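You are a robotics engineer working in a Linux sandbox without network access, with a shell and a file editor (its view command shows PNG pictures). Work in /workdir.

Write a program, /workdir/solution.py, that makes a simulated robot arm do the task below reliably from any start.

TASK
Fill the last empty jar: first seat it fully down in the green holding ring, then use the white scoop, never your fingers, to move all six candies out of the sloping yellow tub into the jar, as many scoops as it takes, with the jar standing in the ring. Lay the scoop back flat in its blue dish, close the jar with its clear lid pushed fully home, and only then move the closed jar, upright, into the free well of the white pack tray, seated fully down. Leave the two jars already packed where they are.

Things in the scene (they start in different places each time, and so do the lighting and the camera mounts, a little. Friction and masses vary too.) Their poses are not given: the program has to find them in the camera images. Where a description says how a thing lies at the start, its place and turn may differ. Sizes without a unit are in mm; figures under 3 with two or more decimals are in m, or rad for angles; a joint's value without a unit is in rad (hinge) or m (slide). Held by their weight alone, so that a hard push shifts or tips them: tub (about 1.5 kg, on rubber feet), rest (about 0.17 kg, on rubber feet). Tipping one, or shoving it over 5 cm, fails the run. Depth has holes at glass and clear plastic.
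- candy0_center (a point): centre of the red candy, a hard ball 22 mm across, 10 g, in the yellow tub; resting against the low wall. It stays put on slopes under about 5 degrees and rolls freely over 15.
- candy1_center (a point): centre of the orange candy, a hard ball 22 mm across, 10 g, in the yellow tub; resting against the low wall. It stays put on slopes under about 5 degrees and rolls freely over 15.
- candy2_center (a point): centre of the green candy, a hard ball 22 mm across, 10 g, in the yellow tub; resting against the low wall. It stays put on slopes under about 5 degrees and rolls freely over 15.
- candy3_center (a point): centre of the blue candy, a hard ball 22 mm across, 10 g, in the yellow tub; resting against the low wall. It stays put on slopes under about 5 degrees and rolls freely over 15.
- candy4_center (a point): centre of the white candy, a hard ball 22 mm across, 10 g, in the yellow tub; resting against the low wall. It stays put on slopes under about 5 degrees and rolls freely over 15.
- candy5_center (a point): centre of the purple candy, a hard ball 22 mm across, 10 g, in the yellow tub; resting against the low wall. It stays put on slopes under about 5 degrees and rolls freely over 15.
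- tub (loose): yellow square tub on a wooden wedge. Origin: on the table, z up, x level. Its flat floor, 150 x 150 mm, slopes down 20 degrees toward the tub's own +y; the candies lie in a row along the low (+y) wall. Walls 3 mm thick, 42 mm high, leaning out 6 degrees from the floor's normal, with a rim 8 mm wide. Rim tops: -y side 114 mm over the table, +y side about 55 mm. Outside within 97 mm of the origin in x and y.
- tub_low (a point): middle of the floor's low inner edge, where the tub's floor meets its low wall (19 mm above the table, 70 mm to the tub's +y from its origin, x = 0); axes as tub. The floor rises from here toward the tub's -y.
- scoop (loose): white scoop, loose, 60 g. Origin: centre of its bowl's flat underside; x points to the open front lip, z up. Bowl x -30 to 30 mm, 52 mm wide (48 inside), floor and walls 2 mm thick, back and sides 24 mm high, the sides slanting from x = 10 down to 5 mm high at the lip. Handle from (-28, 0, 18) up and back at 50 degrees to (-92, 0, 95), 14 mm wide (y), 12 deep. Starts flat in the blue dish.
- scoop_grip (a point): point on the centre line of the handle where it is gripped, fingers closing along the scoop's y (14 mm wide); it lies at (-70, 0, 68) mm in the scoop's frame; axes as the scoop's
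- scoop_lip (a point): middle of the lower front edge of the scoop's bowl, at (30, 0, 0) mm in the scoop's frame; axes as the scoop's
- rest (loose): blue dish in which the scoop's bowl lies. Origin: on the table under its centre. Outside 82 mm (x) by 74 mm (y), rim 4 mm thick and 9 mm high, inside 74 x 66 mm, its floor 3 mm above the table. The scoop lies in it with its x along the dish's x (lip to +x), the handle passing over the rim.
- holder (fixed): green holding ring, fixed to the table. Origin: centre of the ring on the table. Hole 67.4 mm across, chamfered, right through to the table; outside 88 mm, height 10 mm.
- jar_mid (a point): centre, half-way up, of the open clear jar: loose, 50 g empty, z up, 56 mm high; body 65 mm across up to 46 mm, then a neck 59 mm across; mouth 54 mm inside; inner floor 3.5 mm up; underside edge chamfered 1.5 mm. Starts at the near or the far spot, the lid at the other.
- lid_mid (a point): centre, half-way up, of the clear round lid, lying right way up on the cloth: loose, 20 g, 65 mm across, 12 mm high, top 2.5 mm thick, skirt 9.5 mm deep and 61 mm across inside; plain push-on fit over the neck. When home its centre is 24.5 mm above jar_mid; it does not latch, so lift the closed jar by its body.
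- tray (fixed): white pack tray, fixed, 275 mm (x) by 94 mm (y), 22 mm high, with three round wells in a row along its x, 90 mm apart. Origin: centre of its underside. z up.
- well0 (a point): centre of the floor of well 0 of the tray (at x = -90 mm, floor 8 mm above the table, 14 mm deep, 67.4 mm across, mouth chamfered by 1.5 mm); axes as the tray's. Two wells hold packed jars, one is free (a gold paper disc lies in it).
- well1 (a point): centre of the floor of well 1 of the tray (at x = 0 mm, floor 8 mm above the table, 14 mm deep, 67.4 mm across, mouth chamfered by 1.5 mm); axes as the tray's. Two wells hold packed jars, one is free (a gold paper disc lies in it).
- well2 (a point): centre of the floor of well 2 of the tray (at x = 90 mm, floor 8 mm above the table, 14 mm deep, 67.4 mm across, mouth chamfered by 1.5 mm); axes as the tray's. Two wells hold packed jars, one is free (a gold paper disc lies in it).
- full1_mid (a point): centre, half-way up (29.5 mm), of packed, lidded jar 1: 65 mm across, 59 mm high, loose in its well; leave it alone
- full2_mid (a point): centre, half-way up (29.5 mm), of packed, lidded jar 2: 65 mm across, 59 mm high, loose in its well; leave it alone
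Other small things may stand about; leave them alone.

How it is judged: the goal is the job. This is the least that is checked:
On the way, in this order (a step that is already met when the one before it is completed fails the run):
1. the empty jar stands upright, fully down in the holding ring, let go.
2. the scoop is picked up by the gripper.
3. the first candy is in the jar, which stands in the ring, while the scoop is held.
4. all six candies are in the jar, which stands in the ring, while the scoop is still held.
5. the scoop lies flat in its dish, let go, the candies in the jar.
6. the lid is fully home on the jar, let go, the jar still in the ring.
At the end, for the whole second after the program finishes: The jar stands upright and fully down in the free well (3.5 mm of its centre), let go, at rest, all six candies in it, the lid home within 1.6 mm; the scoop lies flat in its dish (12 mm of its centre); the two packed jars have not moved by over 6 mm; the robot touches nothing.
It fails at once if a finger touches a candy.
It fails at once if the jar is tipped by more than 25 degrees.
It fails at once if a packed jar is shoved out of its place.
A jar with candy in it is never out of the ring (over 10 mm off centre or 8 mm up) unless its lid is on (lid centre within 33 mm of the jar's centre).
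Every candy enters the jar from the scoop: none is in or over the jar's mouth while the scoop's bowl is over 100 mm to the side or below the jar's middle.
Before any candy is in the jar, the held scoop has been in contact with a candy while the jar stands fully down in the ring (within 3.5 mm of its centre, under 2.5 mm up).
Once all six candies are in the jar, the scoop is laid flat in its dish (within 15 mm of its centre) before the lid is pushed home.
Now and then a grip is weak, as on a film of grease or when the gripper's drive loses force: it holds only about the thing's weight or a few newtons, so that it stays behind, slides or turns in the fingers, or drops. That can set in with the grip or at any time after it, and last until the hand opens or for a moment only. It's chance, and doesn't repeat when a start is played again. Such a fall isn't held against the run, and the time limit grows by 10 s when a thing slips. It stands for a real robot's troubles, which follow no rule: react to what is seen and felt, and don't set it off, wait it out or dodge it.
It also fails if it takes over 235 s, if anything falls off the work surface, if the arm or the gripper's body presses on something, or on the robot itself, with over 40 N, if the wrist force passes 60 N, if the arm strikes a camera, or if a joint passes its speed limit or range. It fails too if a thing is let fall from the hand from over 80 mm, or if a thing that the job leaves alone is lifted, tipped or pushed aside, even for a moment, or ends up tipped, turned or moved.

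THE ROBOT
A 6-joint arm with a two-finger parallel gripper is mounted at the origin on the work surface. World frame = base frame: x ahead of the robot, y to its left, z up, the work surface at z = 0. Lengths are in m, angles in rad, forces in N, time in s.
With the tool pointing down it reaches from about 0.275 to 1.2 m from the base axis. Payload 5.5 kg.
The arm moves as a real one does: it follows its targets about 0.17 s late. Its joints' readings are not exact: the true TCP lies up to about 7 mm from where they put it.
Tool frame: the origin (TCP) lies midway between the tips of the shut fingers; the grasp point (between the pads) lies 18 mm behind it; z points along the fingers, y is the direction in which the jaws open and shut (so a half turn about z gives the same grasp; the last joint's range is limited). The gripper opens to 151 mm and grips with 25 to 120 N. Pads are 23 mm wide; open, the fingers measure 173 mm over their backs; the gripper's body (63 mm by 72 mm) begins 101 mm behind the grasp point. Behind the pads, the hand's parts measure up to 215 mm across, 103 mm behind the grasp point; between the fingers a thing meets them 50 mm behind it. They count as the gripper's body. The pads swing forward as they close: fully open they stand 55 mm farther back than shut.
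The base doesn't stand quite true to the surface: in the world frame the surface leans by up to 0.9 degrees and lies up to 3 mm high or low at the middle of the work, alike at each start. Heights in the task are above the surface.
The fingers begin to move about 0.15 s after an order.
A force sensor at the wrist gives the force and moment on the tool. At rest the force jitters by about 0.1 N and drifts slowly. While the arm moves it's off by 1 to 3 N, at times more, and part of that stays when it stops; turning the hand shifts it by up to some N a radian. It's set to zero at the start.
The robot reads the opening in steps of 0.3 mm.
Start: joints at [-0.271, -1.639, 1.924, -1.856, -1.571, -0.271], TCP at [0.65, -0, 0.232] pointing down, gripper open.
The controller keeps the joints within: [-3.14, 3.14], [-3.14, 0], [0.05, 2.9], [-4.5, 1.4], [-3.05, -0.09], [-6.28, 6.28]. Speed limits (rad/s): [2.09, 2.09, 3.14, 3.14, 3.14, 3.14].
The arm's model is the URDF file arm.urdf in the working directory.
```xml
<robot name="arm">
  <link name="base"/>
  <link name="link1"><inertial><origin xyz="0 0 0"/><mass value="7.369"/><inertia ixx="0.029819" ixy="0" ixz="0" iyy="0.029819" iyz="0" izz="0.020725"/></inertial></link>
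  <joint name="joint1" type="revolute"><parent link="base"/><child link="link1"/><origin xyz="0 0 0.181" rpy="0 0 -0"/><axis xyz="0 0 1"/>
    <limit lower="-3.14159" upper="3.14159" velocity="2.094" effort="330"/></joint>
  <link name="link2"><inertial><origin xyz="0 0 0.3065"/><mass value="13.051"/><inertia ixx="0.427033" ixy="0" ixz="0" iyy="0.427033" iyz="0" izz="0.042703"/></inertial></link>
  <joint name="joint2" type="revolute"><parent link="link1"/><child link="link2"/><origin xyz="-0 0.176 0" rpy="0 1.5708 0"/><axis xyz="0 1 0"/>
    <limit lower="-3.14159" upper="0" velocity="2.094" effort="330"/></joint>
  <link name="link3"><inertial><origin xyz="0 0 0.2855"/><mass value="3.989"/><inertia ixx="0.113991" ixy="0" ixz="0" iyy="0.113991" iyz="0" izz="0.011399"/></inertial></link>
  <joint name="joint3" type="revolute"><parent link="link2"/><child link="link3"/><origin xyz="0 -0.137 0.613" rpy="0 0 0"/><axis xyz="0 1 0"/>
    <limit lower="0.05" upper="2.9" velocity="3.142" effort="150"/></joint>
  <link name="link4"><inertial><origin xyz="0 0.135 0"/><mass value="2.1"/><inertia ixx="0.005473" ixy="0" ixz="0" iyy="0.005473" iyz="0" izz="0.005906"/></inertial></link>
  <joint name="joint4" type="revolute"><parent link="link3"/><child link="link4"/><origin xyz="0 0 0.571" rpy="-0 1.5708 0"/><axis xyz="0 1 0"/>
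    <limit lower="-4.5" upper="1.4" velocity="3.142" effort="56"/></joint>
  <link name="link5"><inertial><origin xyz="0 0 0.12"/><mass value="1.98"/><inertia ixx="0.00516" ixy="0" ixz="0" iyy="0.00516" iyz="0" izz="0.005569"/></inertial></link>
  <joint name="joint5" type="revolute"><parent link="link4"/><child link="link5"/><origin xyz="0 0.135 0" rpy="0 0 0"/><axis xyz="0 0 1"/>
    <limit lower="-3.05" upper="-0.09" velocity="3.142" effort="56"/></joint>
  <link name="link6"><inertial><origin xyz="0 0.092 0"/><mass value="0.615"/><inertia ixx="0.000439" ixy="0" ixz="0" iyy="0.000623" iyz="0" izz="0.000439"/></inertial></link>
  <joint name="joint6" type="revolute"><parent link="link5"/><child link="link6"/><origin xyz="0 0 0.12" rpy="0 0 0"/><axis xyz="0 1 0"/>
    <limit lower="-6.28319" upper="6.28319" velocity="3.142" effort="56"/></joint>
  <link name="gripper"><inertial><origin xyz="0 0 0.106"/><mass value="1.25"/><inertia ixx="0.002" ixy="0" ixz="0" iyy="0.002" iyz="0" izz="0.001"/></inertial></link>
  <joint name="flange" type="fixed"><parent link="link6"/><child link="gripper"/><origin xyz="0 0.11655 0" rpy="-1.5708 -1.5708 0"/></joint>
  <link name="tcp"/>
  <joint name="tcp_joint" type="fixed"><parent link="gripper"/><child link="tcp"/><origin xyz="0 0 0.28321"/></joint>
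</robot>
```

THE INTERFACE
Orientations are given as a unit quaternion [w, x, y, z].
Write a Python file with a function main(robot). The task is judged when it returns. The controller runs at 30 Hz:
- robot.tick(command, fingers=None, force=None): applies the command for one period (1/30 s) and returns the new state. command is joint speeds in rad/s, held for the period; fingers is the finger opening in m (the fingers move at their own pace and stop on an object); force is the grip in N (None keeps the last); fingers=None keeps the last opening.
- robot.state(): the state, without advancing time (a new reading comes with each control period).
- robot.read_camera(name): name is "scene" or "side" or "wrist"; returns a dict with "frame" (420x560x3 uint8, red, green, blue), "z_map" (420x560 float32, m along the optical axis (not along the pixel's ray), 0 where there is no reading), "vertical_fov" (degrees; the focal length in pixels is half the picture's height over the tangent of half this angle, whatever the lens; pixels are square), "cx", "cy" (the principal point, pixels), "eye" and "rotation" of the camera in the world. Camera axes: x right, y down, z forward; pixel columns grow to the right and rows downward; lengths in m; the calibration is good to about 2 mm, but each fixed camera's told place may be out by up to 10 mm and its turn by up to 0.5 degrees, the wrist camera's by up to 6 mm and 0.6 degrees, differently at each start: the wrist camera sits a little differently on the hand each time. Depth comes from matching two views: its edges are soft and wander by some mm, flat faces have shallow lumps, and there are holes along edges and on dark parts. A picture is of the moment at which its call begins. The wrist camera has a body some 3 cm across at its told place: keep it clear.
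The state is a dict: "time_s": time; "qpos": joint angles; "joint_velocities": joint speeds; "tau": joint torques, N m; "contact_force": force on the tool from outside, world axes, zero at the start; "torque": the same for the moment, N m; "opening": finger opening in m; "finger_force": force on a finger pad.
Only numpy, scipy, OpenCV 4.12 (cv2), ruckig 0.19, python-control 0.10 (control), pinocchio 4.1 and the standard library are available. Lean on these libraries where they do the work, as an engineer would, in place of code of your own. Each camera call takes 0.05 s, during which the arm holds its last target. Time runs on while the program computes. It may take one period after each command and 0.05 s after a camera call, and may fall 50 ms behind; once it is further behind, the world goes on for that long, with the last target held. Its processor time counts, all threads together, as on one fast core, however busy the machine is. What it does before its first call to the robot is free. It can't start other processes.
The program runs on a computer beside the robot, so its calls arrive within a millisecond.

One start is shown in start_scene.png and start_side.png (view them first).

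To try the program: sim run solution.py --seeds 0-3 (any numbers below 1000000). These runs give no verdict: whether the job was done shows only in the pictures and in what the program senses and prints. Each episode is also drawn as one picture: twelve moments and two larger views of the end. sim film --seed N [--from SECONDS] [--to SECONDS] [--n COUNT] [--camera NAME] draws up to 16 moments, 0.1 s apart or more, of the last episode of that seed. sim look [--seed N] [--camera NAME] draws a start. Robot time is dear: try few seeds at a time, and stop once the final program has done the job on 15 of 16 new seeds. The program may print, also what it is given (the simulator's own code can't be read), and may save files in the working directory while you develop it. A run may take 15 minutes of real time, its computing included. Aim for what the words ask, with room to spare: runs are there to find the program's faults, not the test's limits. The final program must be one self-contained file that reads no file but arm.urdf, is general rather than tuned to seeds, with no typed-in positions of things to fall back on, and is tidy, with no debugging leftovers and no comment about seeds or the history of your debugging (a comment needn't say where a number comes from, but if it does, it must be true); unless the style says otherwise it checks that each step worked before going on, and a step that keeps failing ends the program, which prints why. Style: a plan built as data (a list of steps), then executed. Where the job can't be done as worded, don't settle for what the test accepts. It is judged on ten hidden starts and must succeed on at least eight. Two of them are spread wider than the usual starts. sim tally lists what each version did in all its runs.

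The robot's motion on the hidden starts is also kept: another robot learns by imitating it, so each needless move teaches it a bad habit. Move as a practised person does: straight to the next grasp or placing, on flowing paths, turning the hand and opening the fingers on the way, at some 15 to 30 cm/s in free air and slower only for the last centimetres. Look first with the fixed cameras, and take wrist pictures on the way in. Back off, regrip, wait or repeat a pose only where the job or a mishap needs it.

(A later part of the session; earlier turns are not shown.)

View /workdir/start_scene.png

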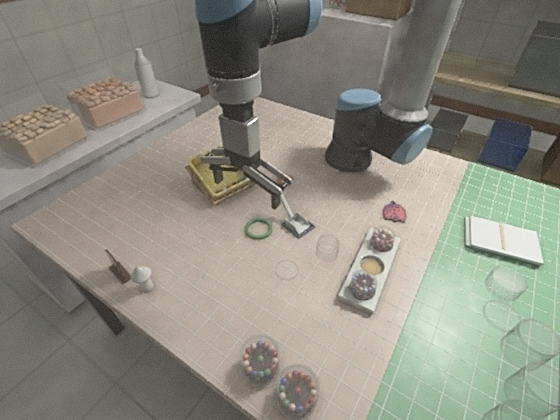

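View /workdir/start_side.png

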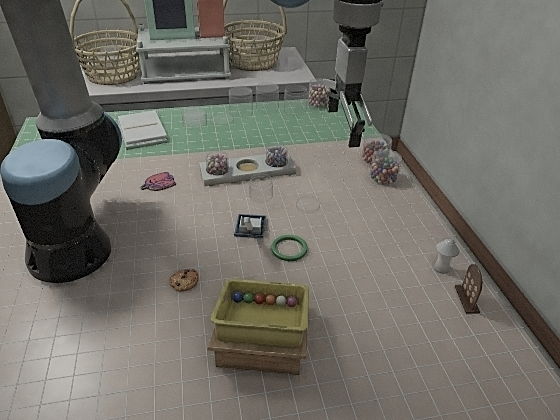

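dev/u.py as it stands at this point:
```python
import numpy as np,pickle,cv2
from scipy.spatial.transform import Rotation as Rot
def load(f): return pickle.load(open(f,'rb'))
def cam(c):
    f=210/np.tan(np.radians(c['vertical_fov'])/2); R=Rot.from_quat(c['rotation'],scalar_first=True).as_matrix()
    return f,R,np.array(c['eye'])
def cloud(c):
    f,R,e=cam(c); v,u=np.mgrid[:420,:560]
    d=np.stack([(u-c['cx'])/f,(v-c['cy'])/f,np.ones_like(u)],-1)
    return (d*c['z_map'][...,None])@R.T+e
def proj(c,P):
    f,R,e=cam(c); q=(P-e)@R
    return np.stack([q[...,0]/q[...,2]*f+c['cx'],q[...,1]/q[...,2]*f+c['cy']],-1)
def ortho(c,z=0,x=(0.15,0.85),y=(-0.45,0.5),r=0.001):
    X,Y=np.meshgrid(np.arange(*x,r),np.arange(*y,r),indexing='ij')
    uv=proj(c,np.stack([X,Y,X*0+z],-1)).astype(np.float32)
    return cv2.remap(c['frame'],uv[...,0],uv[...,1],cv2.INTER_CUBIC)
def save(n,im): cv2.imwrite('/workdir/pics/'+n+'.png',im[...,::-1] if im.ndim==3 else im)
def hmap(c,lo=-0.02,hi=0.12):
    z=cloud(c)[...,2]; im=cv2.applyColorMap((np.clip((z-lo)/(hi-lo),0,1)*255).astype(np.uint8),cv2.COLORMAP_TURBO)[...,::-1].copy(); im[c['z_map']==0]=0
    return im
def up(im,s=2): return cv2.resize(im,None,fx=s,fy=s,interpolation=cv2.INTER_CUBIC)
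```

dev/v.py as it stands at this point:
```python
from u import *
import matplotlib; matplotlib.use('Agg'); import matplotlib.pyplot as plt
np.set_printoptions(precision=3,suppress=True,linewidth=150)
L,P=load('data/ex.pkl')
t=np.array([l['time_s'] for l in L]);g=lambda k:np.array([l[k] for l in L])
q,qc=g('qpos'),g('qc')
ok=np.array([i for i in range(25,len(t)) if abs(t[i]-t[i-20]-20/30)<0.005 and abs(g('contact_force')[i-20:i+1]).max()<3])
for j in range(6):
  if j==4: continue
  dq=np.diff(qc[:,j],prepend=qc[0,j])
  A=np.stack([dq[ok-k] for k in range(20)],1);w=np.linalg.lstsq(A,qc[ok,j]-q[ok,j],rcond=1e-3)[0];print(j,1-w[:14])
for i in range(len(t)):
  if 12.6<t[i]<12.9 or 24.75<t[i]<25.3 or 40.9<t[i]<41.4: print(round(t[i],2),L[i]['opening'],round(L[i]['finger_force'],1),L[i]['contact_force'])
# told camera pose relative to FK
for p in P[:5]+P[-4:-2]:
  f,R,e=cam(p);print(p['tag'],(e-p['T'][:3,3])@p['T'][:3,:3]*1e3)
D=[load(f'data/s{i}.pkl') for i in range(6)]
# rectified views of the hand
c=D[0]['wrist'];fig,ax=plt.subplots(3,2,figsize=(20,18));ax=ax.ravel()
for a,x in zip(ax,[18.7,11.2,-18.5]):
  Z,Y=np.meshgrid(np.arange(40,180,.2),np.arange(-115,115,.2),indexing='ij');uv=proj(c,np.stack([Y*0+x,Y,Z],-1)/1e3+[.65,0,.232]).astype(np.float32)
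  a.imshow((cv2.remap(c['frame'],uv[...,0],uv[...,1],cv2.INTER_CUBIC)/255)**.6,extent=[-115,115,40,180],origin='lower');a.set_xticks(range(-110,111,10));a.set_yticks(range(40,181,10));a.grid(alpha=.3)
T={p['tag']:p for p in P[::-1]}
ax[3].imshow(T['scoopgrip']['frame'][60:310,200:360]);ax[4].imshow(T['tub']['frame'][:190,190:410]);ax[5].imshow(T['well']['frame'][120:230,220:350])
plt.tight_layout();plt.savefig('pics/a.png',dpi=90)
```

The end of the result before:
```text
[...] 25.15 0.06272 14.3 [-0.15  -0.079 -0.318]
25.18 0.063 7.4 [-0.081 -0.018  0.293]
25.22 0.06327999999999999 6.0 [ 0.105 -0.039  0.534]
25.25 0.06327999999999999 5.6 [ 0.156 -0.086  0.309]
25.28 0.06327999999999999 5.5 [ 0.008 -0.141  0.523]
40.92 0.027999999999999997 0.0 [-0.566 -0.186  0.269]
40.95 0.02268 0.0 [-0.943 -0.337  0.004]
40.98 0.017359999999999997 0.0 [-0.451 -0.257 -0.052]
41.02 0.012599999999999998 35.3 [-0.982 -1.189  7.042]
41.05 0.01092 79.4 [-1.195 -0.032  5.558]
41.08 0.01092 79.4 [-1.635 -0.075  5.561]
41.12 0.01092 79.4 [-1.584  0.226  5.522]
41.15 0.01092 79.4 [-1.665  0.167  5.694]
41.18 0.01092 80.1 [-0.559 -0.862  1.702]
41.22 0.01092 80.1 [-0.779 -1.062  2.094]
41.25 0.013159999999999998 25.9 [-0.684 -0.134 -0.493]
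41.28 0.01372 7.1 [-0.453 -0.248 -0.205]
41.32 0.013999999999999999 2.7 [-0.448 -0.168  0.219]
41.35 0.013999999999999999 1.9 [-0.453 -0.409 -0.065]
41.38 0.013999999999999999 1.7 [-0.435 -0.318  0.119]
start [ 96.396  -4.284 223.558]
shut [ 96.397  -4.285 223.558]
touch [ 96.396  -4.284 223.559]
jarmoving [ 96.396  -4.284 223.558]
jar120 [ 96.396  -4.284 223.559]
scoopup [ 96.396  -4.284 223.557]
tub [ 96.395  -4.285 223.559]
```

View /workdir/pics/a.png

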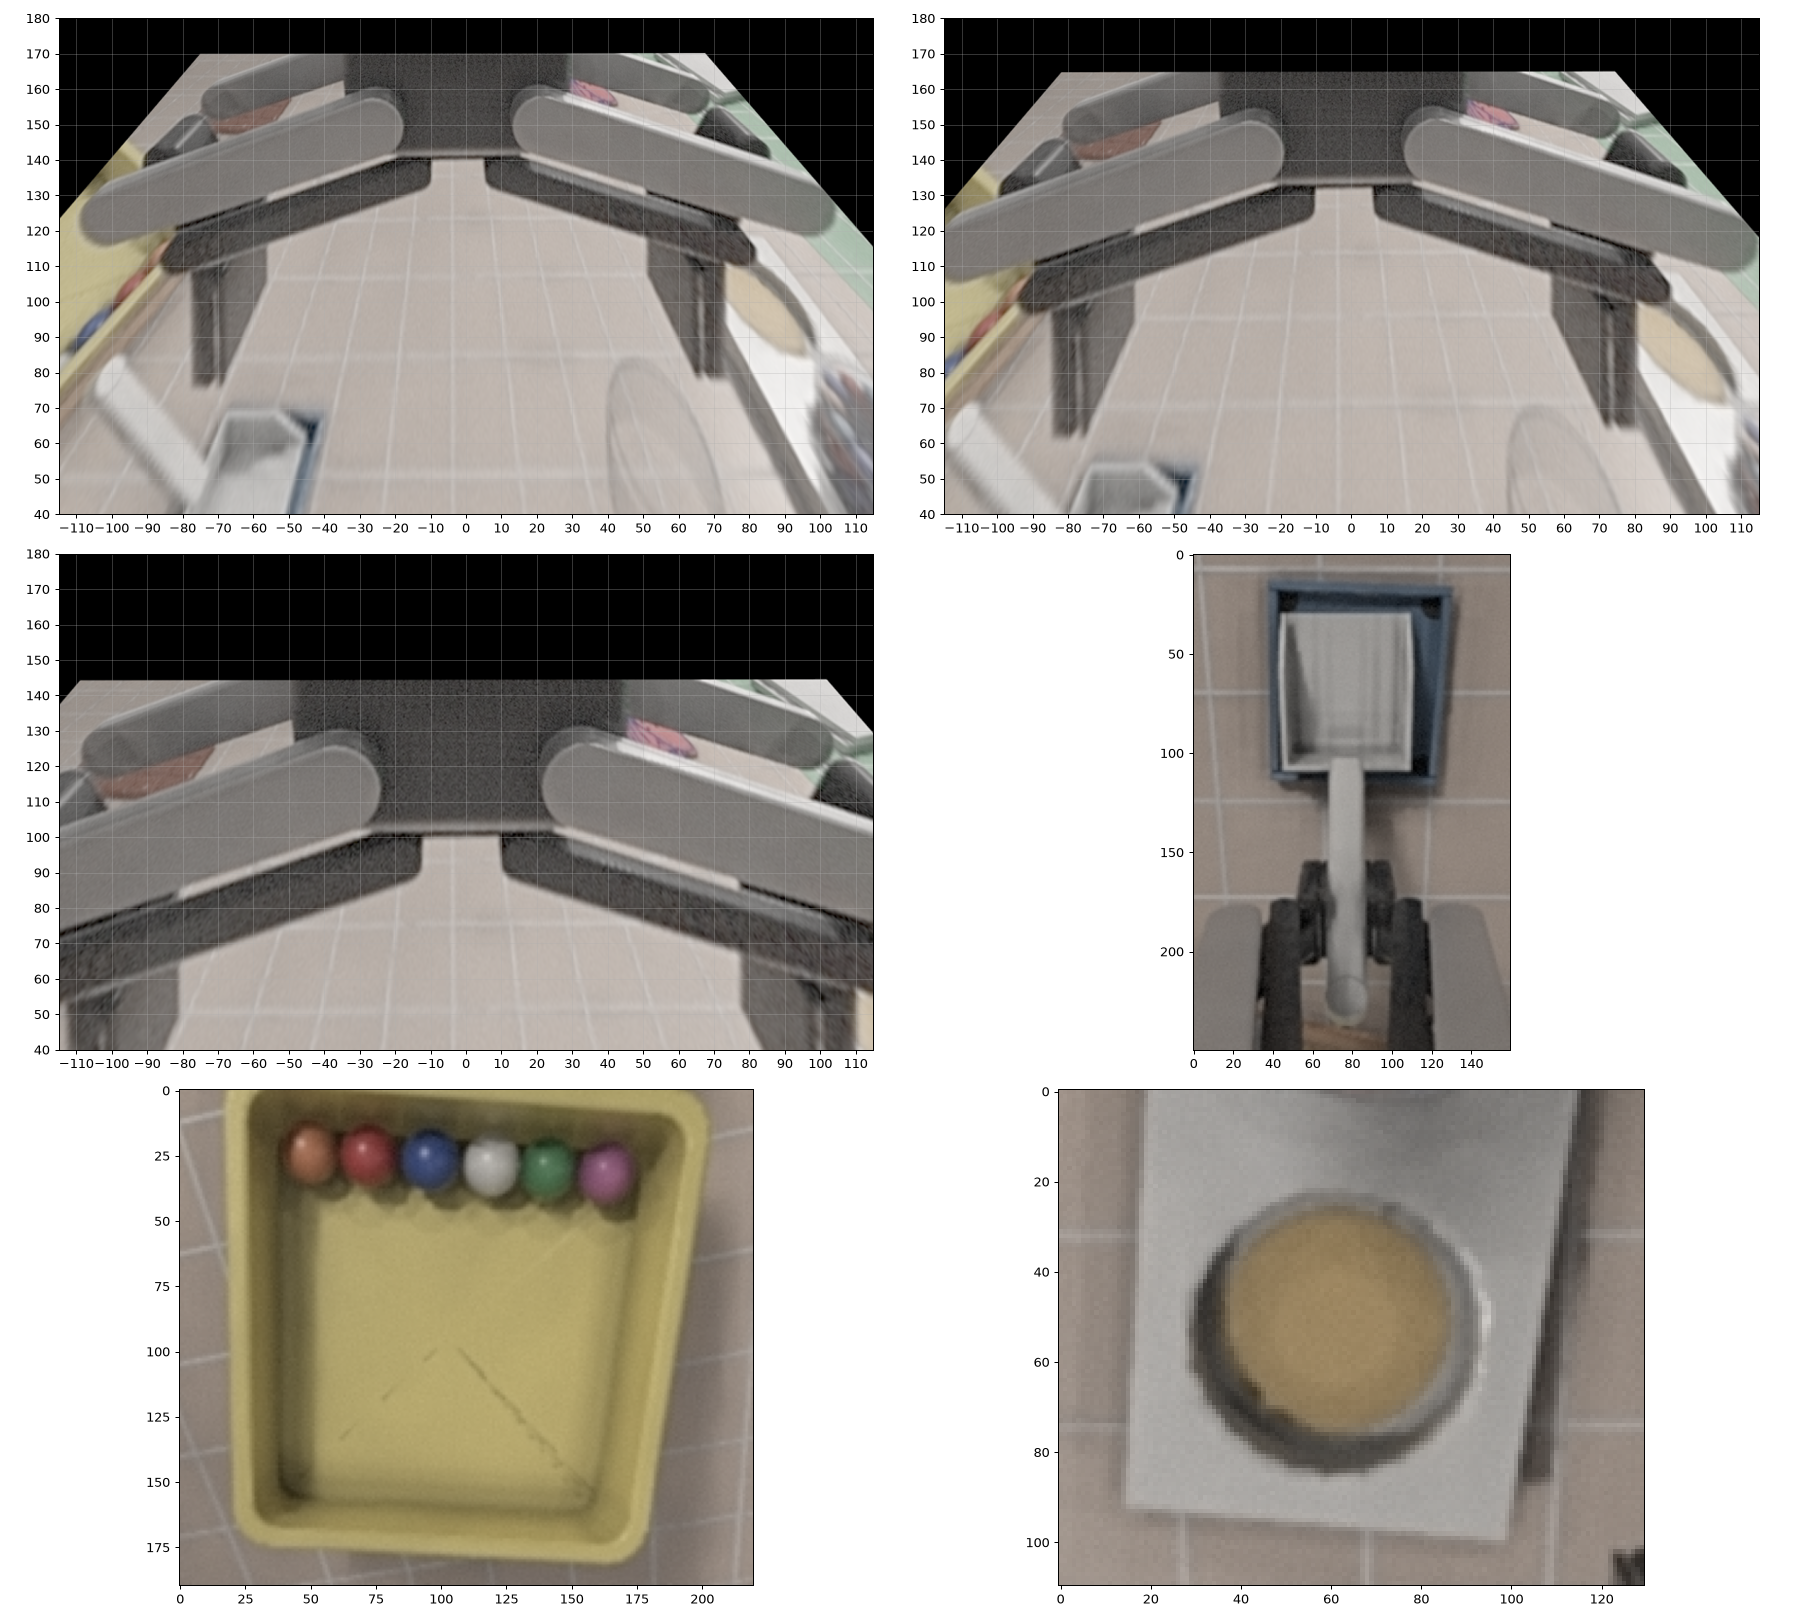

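```bash
cd /workdir; mkdir -p src; cat > src/a_head.py <<'E'
"""Fill the last jar with six candies, close it and pack it.

The job is the list PLAN at the end of this file. Lengths are in m and angles in rad.
Poses are 4x4 matrices in the table frame (the base frame levelled on the work surface).
The hand frame sits at the TCP: z runs up the fingers, x points to the wrist camera's side.
"""
import time
from collections import deque
from dataclasses import dataclass
from functools import cached_property
from itertools import product
from typing import Callable, NamedTuple

import cv2
import numpy as np
import pinocchio as pin
from scipy.spatial import KDTree

cv2.setNumThreads(1)

MM = 1e-3
DEG = np.pi / 180
DT = 1 / 30


class StepFailed(Exception):
    """A step did not work; it may be tried again."""


class Hopeless(Exception):
    """The job cannot be finished from here."""


# ---------------------------------------------------------------- geometry

def pose(x=0.0, y=0.0, z=0.0, yaw=0.0, pitch=0.0, roll=0.0):
    T = np.eye(4)
    T[:3, :3] = pin.rpy.rpyToMatrix(float(roll), float(pitch), float(yaw))
    T[:3, 3] = x, y, z
    return T


def coords(T, near_yaw=0.0):
    """The arguments of pose() that give T, with the yaw closest to near_yaw."""
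    roll, pitch, yaw = pin.rpy.matrixToRpy(T[:3, :3].copy())
    return np.r_[T[:3, 3], near_yaw + wrap(yaw - near_yaw), pitch, roll]


def wrap(angle):
    return (angle + np.pi) % (2 * np.pi) - np.pi


def heading(T):
    return np.arctan2(T[1, 0], T[0, 0])


def facing(T, yaw):
    """T turned about its own z to the given heading."""
    return T @ pose(yaw=yaw - heading(T))


def raised(T, height):
    return pose(z=height) @ T


def tilt(T):
    return np.arccos(np.clip(T[2, 2], -1, 1))


def apart(A, B):
    """Level distance between two poses."""
    return np.linalg.norm(A[:2, 3] - B[:2, 3])


def moved(T, points):
    return points @ T[:3, :3].T + T[:3, 3]


def unit(v):
    return v / (np.linalg.norm(v, axis=-1, keepdims=True) + 1e-12)


inv = np.linalg.inv


E
cat > src/b_models.py <<'E'
# ---------------------------------------------------------------- shapes (written in mm)

def grid(xs, ys, zs):
    return np.array(list(product(xs, ys, zs)), float) * MM


def circle(radius, z, count=48):
    a = np.linspace(0, 2 * np.pi, count, endpoint=False)
    return np.c_[radius * np.cos(a), radius * np.sin(a), np.full(count, z)] * MM


def turned(*profile, count=48):
    """Points of a body of revolution given as (radius, height) pairs."""
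    return np.vstack([circle(radius, z, count) for radius, z in profile])


def patch(corner, u, v, step=4):
    """Rows (point, normal) over a parallelogram; the normal is along u x v."""
    a, b = (np.linspace((0, 0, 0), side, 2 + int(np.linalg.norm(side) / step)) for side in (u, v))
    points = (corner + a[:, None] + b).reshape(-1, 3) * MM
    return np.c_[points, np.tile(unit(np.cross(u, v)), (len(points), 1))]


def both_sides(*patches):
    """The patches together with their mirror images in y."""
    half = np.vstack(patches)
    return np.vstack([half, half * (1, -1, 1, 1, -1, 1)])


@dataclass(eq=False)
class Shape:
    """What a camera can match of a thing."""
    cue: str                    # the View image that is brighter inside the outline than outside
    hull: np.ndarray = None     # points whose convex hull makes the outline
    edges: np.ndarray = None    # further outline segments, clockwise in the picture
    faces: np.ndarray = None    # surface points with normals, matched to depth
    hidden_below: float = -1.0  # the outline is not matched under this height


def open_hand(link=20.7, body=16.9, strut=13.3, rear=-17.0, pad=75.5, z_in=121.0, z_out=101.0, gap=8.5, side=33.0):
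    edges = np.array([[(-11.5, pad, 75), (-11.5, pad, 58)], [(-9, pad, 55), (9, pad, 55)],
                      [(strut, 16, z_in), (strut, 56, z_out)], [(strut, gap, 131), (strut, gap, 127)],
                      [(body, side, 165), (body, side, 152)]])[:, ::-1] * MM
    return Shape("dark", edges=np.vstack([edges, edges[:, ::-1] * (1, -1, 1)]), faces=both_sides(
        patch((link, 28, 139), (0, 62, -20), (0, 0, 8), 2),
        patch((body, 1, 141), (0, 8, 0), (0, 0, 22), 2),
        patch((strut, 18, 124.5), (0, 40, -13), (0, 0, 3), 2),
        patch((-7, pad, 63), (14, 0, 0), (0, 0, 14), 1.5)))


E
cat > src/c_view.py <<'E'
# ---------------------------------------------------------------- seeing

class View:
    """One picture, with the pose of its camera."""

    def __init__(self, shot, camera):
        self.rgb = shot["frame"].astype(np.float32)
        self.depth = shot["z_map"]
        self.focal = len(self.depth) / 2 / np.tan(shot["vertical_fov"] * DEG / 2)
        self.centre = np.array([shot["cx"], shot["cy"]])
        self.camera = camera

    @property
    def eye(self):
        return self.camera[:3, 3]

    def project(self, points):
        local = (points - self.eye) @ self.camera[:3, :3]
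        return local[..., :2] / np.maximum(local[..., 2:], 0.01) * self.focal + self.centre

    def rays(self, pixels):
        """Directions through the pixels, scaled to unit depth."""
        return (pixels - self.centre) / self.focal @ self.camera[:3, :2].T + self.camera[:3, 2]

    @staticmethod
    def sample(image, pixels, outside=0.0, how=cv2.INTER_NEAREST):
        where = pixels.astype(np.float32).reshape(len(pixels), -1, 2)
        return cv2.remap(image, where, None, how, borderValue=outside).reshape(pixels.shape[:-1])

    def points(self, mask=True, stride=1):
        """The measured points at the masked pixels."""
        v, u = np.nonzero((mask & (self.depth > 0))[::stride, ::stride])
        v, u = v * stride, u * stride
        return self.eye + self.rays(np.c_[u, v]) * self.depth[v, u, None]

    @cached_property
    def ground(self):
        """The frame whose xy plane is the work surface as this picture shows it."""
        p = self.points(stride=5)
        p = p[(abs(p[:, 2]) < 0.03) & (np.hypot(p[:, 0], p[:, 1]) < REACH[1])]
        A = np.c_[p[:, :2], np.ones(len(p))]
        plane = np.array([0, 0, np.median(p[:, 2])])
        for _ in range(6):
            error = abs(p[:, 2] - A @ plane)
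            keep = error < 3 * np.median(error)
            plane = np.linalg.lstsq(A[keep], p[keep, 2], rcond=None)[0]
        return pose(z=plane[2], pitch=-plane[0], roll=plane[1])

    def levelled(self):
        """This view, its camera moved so that the work surface lies at z = 0."""
        self.camera, self.ground = inv(self.ground) @ self.camera, np.eye(4)
        return self

    def standing(self, T, height=0.0):
        """T set upright at a height over the work surface."""
        local = inv(self.ground) @ T
        return self.ground @ pose(*local[:2, 3], height, heading(local))

    def blobs(self, mask, height, least_area):
        """Upright poses on the work surface under the mask's blobs, taken to lie at a height."""
        _, _, stats, centres = cv2.connectedComponentsWithStats(mask.astype(np.uint8))
        rays, normal = self.rays(centres[1:]), self.ground[:3, 2]
        depth = (height + (self.ground[:3, 3] - self.eye) @ normal) / (rays @ normal)
        spots = self.eye + rays * depth[:, None]
        area = stats[1:, cv2.CC_STAT_AREA] * (depth / self.focal) ** 2
        return [self.standing(pose(*p)) for p in spots[(area > least_area) & in_reach(spots)]]

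    def share(self, weights):
        """A mix of red, green and blue as a share of the brightness."""
        soft = self.soft
        return cv2.transform(soft, np.float32([weights])) / cv2.transform(soft, np.float32([[1, 1, 1, 15]]) / 3)

    @cached_property
    def soft(self):
        return cv2.GaussianBlur(self.rgb, (0, 0), 0.7)

    @cached_property
    def dark(self):
        return -np.sqrt(self.soft[..., 1] / 64)

    @cached_property
    def white(self):
        return self.rgb[..., 2] / 128

    @cached_property
    def green(self):
        return self.share((-1, 1, 0))

    @cached_property
    def blue(self):
        return self.share((-1, 0, 1))

    @cached_property
    def yellow(self):
        return self.share((-1, 2, -1))

    @cached_property
    def gold(self):
        return self.share((1, 0, -1))

    @cached_property
    def clear(self):
        return (self.depth == 0).astype(np.float32)

    @cached_property
    def glass(self):
        """Depth holes too broad to be edge or speckle holes."""
        holes = cv2.morphologyEx(self.clear, cv2.MORPH_CLOSE, np.ones((3, 3)))
        return cv2.morphologyEx(holes, cv2.MORPH_OPEN, np.ones((5, 5)))


REACH = (0.25, 1.0)


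def in_reach(points):
    distance = np.hypot(points[:, 0], points[:, 1])
    return (distance > REACH[0]) & (distance < REACH[1]) & (points[:, 0] > 0)


class Match(NamedTuple):
    pose: np.ndarray
    outline: float  # share of the shape's outline that was found where the pose puts it
    surface: float  # the same for its faces


def outline_samples(view, shape, T):
    """Points along the shape's outline, their pixels, and the outline's direction in the picture."""
    segments = [] if shape.edges is None else [shape.edges]
    if shape.hull is not None:
        corners = shape.hull[cv2.convexHull(view.project(moved(T, shape.hull)).astype(np.float32),
                                            returnPoints=False).ravel()]
        segments.append(np.stack([corners, np.roll(corners, -1, 0)], 1))
    segments = np.vstack(segments)
    along = np.diff(view.project(moved(T, segments)), axis=1)[:, 0]
    run = np.r_[0, np.cumsum(np.linalg.norm(along, axis=1))]
    part, index = np.modf(np.interp((np.arange(160) + 0.5) / 160 * run[-1], run, np.arange(len(run))))
    index = index.astype(int)
    local = segments[index, 0] + part[:, None] * (segments[index, 1] - segments[index, 0])
    shown = local[:, 2] > shape.hidden_below
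    points = moved(T, local[shown])
    return points, view.project(points), unit(along[index[shown]])


def outline_errors(view, shape, T, reach):
    """Outline points, and their normals and distances to the edges that the picture shows near them."""
    points, pixels, along = outline_samples(view, shape, T)
    outward = along[:, ::-1] * (1, -1)
    span = int(np.clip(reach * view.focal / np.linalg.norm(points.mean(0) - view.eye), 1, 30)) + 3
    steps = np.arange(-span, span + 0.1, 0.5)
    profile = view.sample(getattr(view, shape.cue), pixels[:, None] + steps[:, None] * outward[:, None],
                          np.nan, cv2.INTER_LINEAR)
    fall, steps = np.nan_to_num(profile[:, :-4] - profile[:, 4:]), steps[2:-2]
    best = np.argmax(fall * (1 - 0.6 * abs(steps) / span), axis=1)
    peak = fall[np.arange(len(best)), best]
    weight = np.maximum(fall - 0.4 * peak[:, None], 1e-9) * (abs(steps - steps[best, None]) < 2.1)
    edge = pixels + outward * (weight @ steps / weight.sum(1))[:, None]
    normals = unit(np.cross(view.rays(edge + along), view.rays(edge)))
    return points, normals, np.where(peak > 0.05, np.sum(normals * (view.eye - points), 1), 1.0)


def surface_errors(view, shape, T):
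    """Face points turned to the camera, and their normals and distances to the measured surface."""
    points, normals = moved(T, shape.faces[:, :3]), shape.faces[:, 3:] @ T[:3, :3].T
    pixels = np.round(view.project(points))
    offset = view.eye + view.rays(pixels) * view.sample(view.depth, pixels)[:, None] - points
    errors = np.where(np.linalg.norm(offset, axis=1) < 0.04, np.sum(normals * offset, 1), 1.0)
    shown = np.sum(normals * unit(view.eye - points), 1) > 0.25
    return points[shown], normals[shown], errors[shown]


X, Y, Z, ROLL, PITCH, YAW = range(6)
ANY_WAY = (X, Y, Z, ROLL, PITCH, YAW)


def match(view, shape, T, free, reach=0.015):
    """Refine the pose T of a shape along its own free axes by robust point-to-plane least squares."""
    free = list(free)
    grain = np.linalg.norm(T[:3, 3] - view.eye) / view.focal
    for gate in np.r_[np.geomspace(max(1.5 * reach, 2 * grain), 2 * grain, 6), 2 * grain, 2 * grain]:
        parts = [outline_errors(view, shape, T, gate)]
        if shape.faces is not None:
            parts.append(surface_errors(view, shape, T))
        points, normals, errors = (np.concatenate(column) for column in zip(*parts))
        points, normals = moved(inv(T), points), normals @ T[:3, :3]
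        J = np.c_[normals, np.cross(points, normals)][:, free]
        weighted = J.T * np.maximum(1 - (errors / gate) ** 2, 0) ** 2
        damping = np.diag(np.repeat([0.3, 3e-4], 3)[free])
        twist = np.zeros(6)
        twist[free] = np.linalg.solve(weighted @ J + damping, weighted @ errors)
        T = T @ pin.exp6(twist).homogeneous
    found = [np.sum(abs(part[2]) < 1.2 * grain) / max(len(part[2]), 1) for part in parts]
    return Match(T, found[0], found[-1])


def told_camera(shot):
    return pin.SE3(pin.Quaternion(*map(float, shot["rotation"])).matrix(), np.array(shot["eye"])).homogeneous


E
cat > dev/lib.py <<'E'
import sys,glob; sys.path.insert(0,'/workdir/dev')
for _f in sorted(glob.glob('/workdir/src/*.py')): exec(compile(open(_f).read(),_f,'exec'))
from u import load,save,up,hmap
np.set_printoptions(precision=2,suppress=True,linewidth=170)
def C(T): c=coords(T); return np.r_[c[:3]*1e3,c[3:]/DEG]
def draw(view,items,s=2):
    im=up(view.rgb.astype(np.uint8),s)
    for sh,T in items:
        for p in outline_samples(view,sh,T)[1]: cv2.circle(im,tuple(np.round((p+.5)*s-.5).astype(int).tolist()),0,(255,0,0),-1)
        if sh.faces is not None:
            P,_,e=surface_errors(view,sh,T)
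            for p,k in zip(view.project(P),e): cv2.circle(im,tuple(np.round((p+.5)*s-.5).astype(int).tolist()),0,(0,255,0) if abs(k)<.001 else (0,0,255),-1)
    return im
E
cat > dev/hand.py <<'E'
from lib import *
from scipy.optimize import least_squares
D=[load(f'data/s{i}.pkl')['wrist'] for i in range(6)]+[load('data/ex.pkl')[1][0]]
H=pose(.65,0,.232)
V=[View(c,inv(H)@told_camera(c)) for c in D]
p=np.array([20.7,16.9,13.3,-17,75.5,121,108,8.5,33.])
Ts=[np.eye(4)]*len(V)
for it in range(6):
    sh=open_hand(*p); M=[match(v,sh,T,ANY_WAY,.008) for v,T in zip(V,Ts)]; Ts=[m.pose for m in M]
    obs=[]
    for v,T in zip(V,Ts):
        P,N,E=outline_errors(v,sh,T,.002);L=moved(inv(T),P)
        a,b=sh.edges[:,0],sh.edges[:,1];t=np.clip(((L[:,None]-a)*(b-a)).sum(2)/((b-a)**2).sum(1),0,1);k=np.linalg.norm(a+t[...,None]*(b-a)-L[:,None],axis=2).argmin(1);t=t[np.arange(len(k)),k]
        P2,N2,E2=surface_errors(v,sh,T);assert len(P2)==len(sh.faces)
        obs.append((k,t,np.r_[P,P2]+np.r_[N,N2]*np.r_[E,E2][:,None],np.r_[N,N2],abs(np.r_[E,E2])<.004))
    def res(x):
        s=open_hand(*x[:9]);r=[]
        for i,(k,t,Q,N,ok) in enumerate(obs):
            T=Ts[i]@pin.exp6(x[9+6*i:15+6*i]*1e-3).homogeneous
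            P=moved(T,np.r_[s.edges[k,0]+t[:,None]*(s.edges[k,1]-s.edges[k,0]),s.faces[:,:3]]);r.append(((P-Q)*N).sum(1)[ok]*1e3)
        return np.r_[np.concatenate(r),x[3]+17]
    r=least_squares(res,np.r_[p,np.zeros(6*len(V))],loss='soft_l1',f_scale=.4);p=r.x[:9];print(p,r.fun.std())
for m,v,c in zip(M,V,D):
    w=View(c,H@inv(m.pose)@v.camera)
    print(C(inv(v.camera)@inv(m.pose)@v.camera),C(m.pose),np.array(m[1:]),C(w.ground@pose(.58,-.04))[2:])
save('a',np.vstack([draw(V[i],[(sh,Ts[i])],3)[660:] for i in (0,5)]))
E
python3 dev/hand.py 2>&1
```

View /workdir/pics/a.png

```text
[ 19.39  15.43  12.08 -17.    75.52 116.81 103.53   8.22  34.18] 0.536863505272264
[ 19.74  15.78  11.31 -17.    75.49 115.54 102.32   8.45  34.79] 0.582307179698728
[ 19.78  15.81  10.88 -17.    75.48 114.95 101.74   8.57  35.  ] 0.5707300100927328
[ 19.56  15.53  10.44 -17.    75.48 114.66 101.4    9.04  34.98] 0.60519619451655
[ 19.57  15.56  10.28 -17.    75.48 114.46 101.21   9.36  34.93] 0.6012913697237595
[ 19.54  15.53  10.21 -17.    75.48 114.42 101.17  11.52  34.9 ] 0.5956840480312142
[-3.15 -2.06  3.79  0.37  0.55  0.17] [-1.23 -0.95  4.57  0.15  0.16  0.64] [0.68 0.81] [ 1.55  0.   -0.78  0.04]
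[ 4.   -1.41  2.92  0.26  0.06  0.05] [-0.53  4.2   3.35  0.22  0.05  0.15] [0.67 0.83] [ 0.08  0.   -0.64  0.18]
[-1.39 -3.48  0.52 -0.23  0.09 -0.12] [-2.59 -0.95  1.5  -0.24 -0.12  0.  ] [0.75 0.81] [-0.62  0.   -0.62 -0.11]
[-1.06  0.67  5.29  0.18  0.33 -0.01] [ 2.54  0.27  4.72  0.05 -0.01  0.37] [0.69 0.83] [ 0.29  0.   -0.55  0.08]
[-0.33  3.68 -1.64  0.38  0.08  0.1 ] [ 2.45 -0.02 -2.65  0.33  0.1   0.21] [0.69 0.86] [ 0.83  0.   -0.65  0.12]
[-2.47  6.    1.45 -0.16  0.25  0.07] [ 5.85 -1.4  -0.63 -0.24  0.07  0.18] [0.73 0.82] [ 1.8   0.   -0.81 -0.07]
[-2.99 -2.03  3.74  0.35  0.5   0.19] [-1.29 -0.99  4.55  0.15  0.18  0.59] [0.68 0.82] [ 1.52  0.   -0.8   0.09]
```

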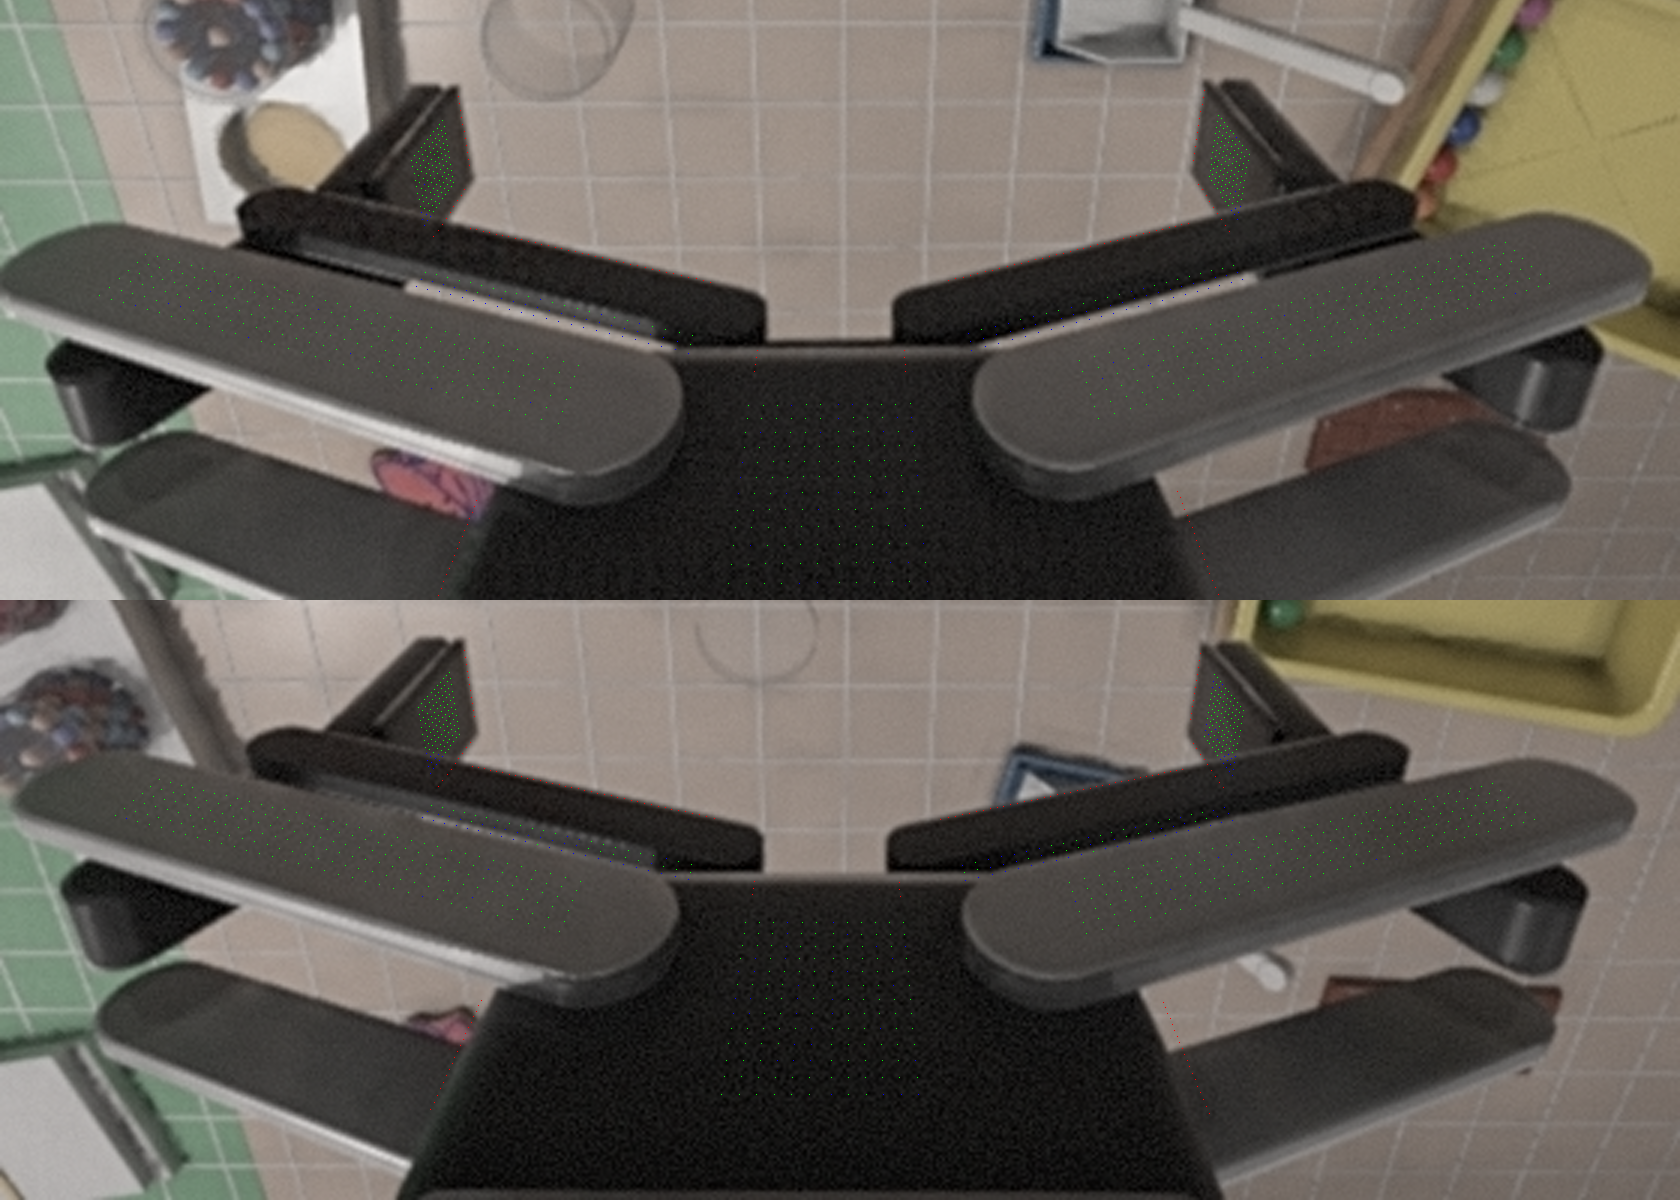

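```bash
cd /workdir; python3 - <<'E'
s=open('src/b_models.py').read()
s=s.replace("[(strut, gap, 131), (strut, gap, 127)]","[(strut, gap, 125), (strut, gap, 120)]").replace("(body, side, 165), (body, side, 152)","(body, side, 150), (body, side, 163)")
s=s.replace("patch((strut, 18, 124.5), (0, 40, -13), (0, 0, 3), 2),","patch((strut, 18, 117.5), (0, 50, -16.5), (0, 0, 3), 2),\n        patch((rear, 60, 136), (0, 35, -11.5), (0, 0, 7), 2),").replace("(0, 0, 14), 1.5","(0, 0, 11), 1.5").replace("(-11.5, pad, 75)","(-11.5, pad, 69)").replace("(link, 28, 139)","(link, 28, 138)").replace("(body, 1, 141), (0, 8, 0), (0, 0, 22)","(body, 1, 140), (0, 8, 0), (0, 0, 20)")
open('src/b_models.py','w').write(s)
s=open('dev/hand.py').read()
s=s.replace("[20.7,16.9,13.3,-17,75.5,121,108,8.5,33.]","[19.7,15.8,12.3,-16,75.5,116,103,8.2,32.]").replace("np.r_[np.concatenate(r),x[3]+17]","np.concatenate(r)")
open('dev/hand.py','w').write(s)
E
sed -i 's/tolist()),0,/tolist()),1,/' dev/lib.py; python3 dev/hand.py 2>&1
```

View /workdir/pics/a.png

```text
[ 19.56  15.54  12.14 -18.55  75.48 116.73 103.47   8.33  33.12] 0.4842063805496394
[ 19.79  15.89  12.32 -18.45  75.49 116.66 103.46   8.42  33.36] 0.5215256224506245
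[ 19.77  15.84  12.31 -18.48  75.49 116.67 103.46   8.39  33.39] 0.5270662502267043
[ 19.76  15.83  12.3  -18.48  75.49 116.69 103.47   8.39  33.4 ] 0.5275763668865402
[ 19.76  15.84  12.3  -18.48  75.49 116.68 103.46   8.39  33.39] 0.5258936643376944
[ 19.78  15.85  12.31 -18.47  75.49 116.67 103.47   8.39  33.4 ] 0.5267131914809724
[-3.21 -2.69  3.85  0.34  0.58 -0.06] [-0.93 -0.89  4.47  0.12 -0.06  0.66] [0.99 0.85] [ 1.96  0.   -0.56  0.02]
[ 3.72 -1.2   2.53  0.24  0.14  0.23] [-1.13  4.26  3.21  0.17  0.22  0.22] [0.99 0.85] [ 0.04  0.   -0.82  0.11]
[-0.91 -3.86  0.43 -0.19 -0.04 -0.23] [-2.57 -1.01  1.36 -0.17 -0.23 -0.1 ] [0.99 0.88] [-0.43  0.   -0.51 -0.01]
[-0.92  0.47  5.14  0.15  0.28 -0.03] [ 2.35  0.22  4.62  0.04 -0.03  0.32] [0.97 0.89] [ 0.35  0.   -0.53  0.14]
[-0.22  3.35 -1.56  0.33  0.04  0.05] [ 2.38 -0.1  -2.55  0.3   0.05  0.15] [0.97 0.87] [ 0.75  0.   -0.59  0.18]
[-1.85  5.13  1.84 -0.21  0.04 -0.22] [ 6.32 -1.64 -0.44 -0.22 -0.22 -0.03] [0.97 0.86] [ 1.84  0.   -0.52  0.14]
[-3.19 -2.43  3.72  0.34  0.56  0.06] [-1.2  -0.92  4.46  0.12  0.06  0.65] [0.99 0.85] [ 1.81  0.   -0.67  0.03]
```

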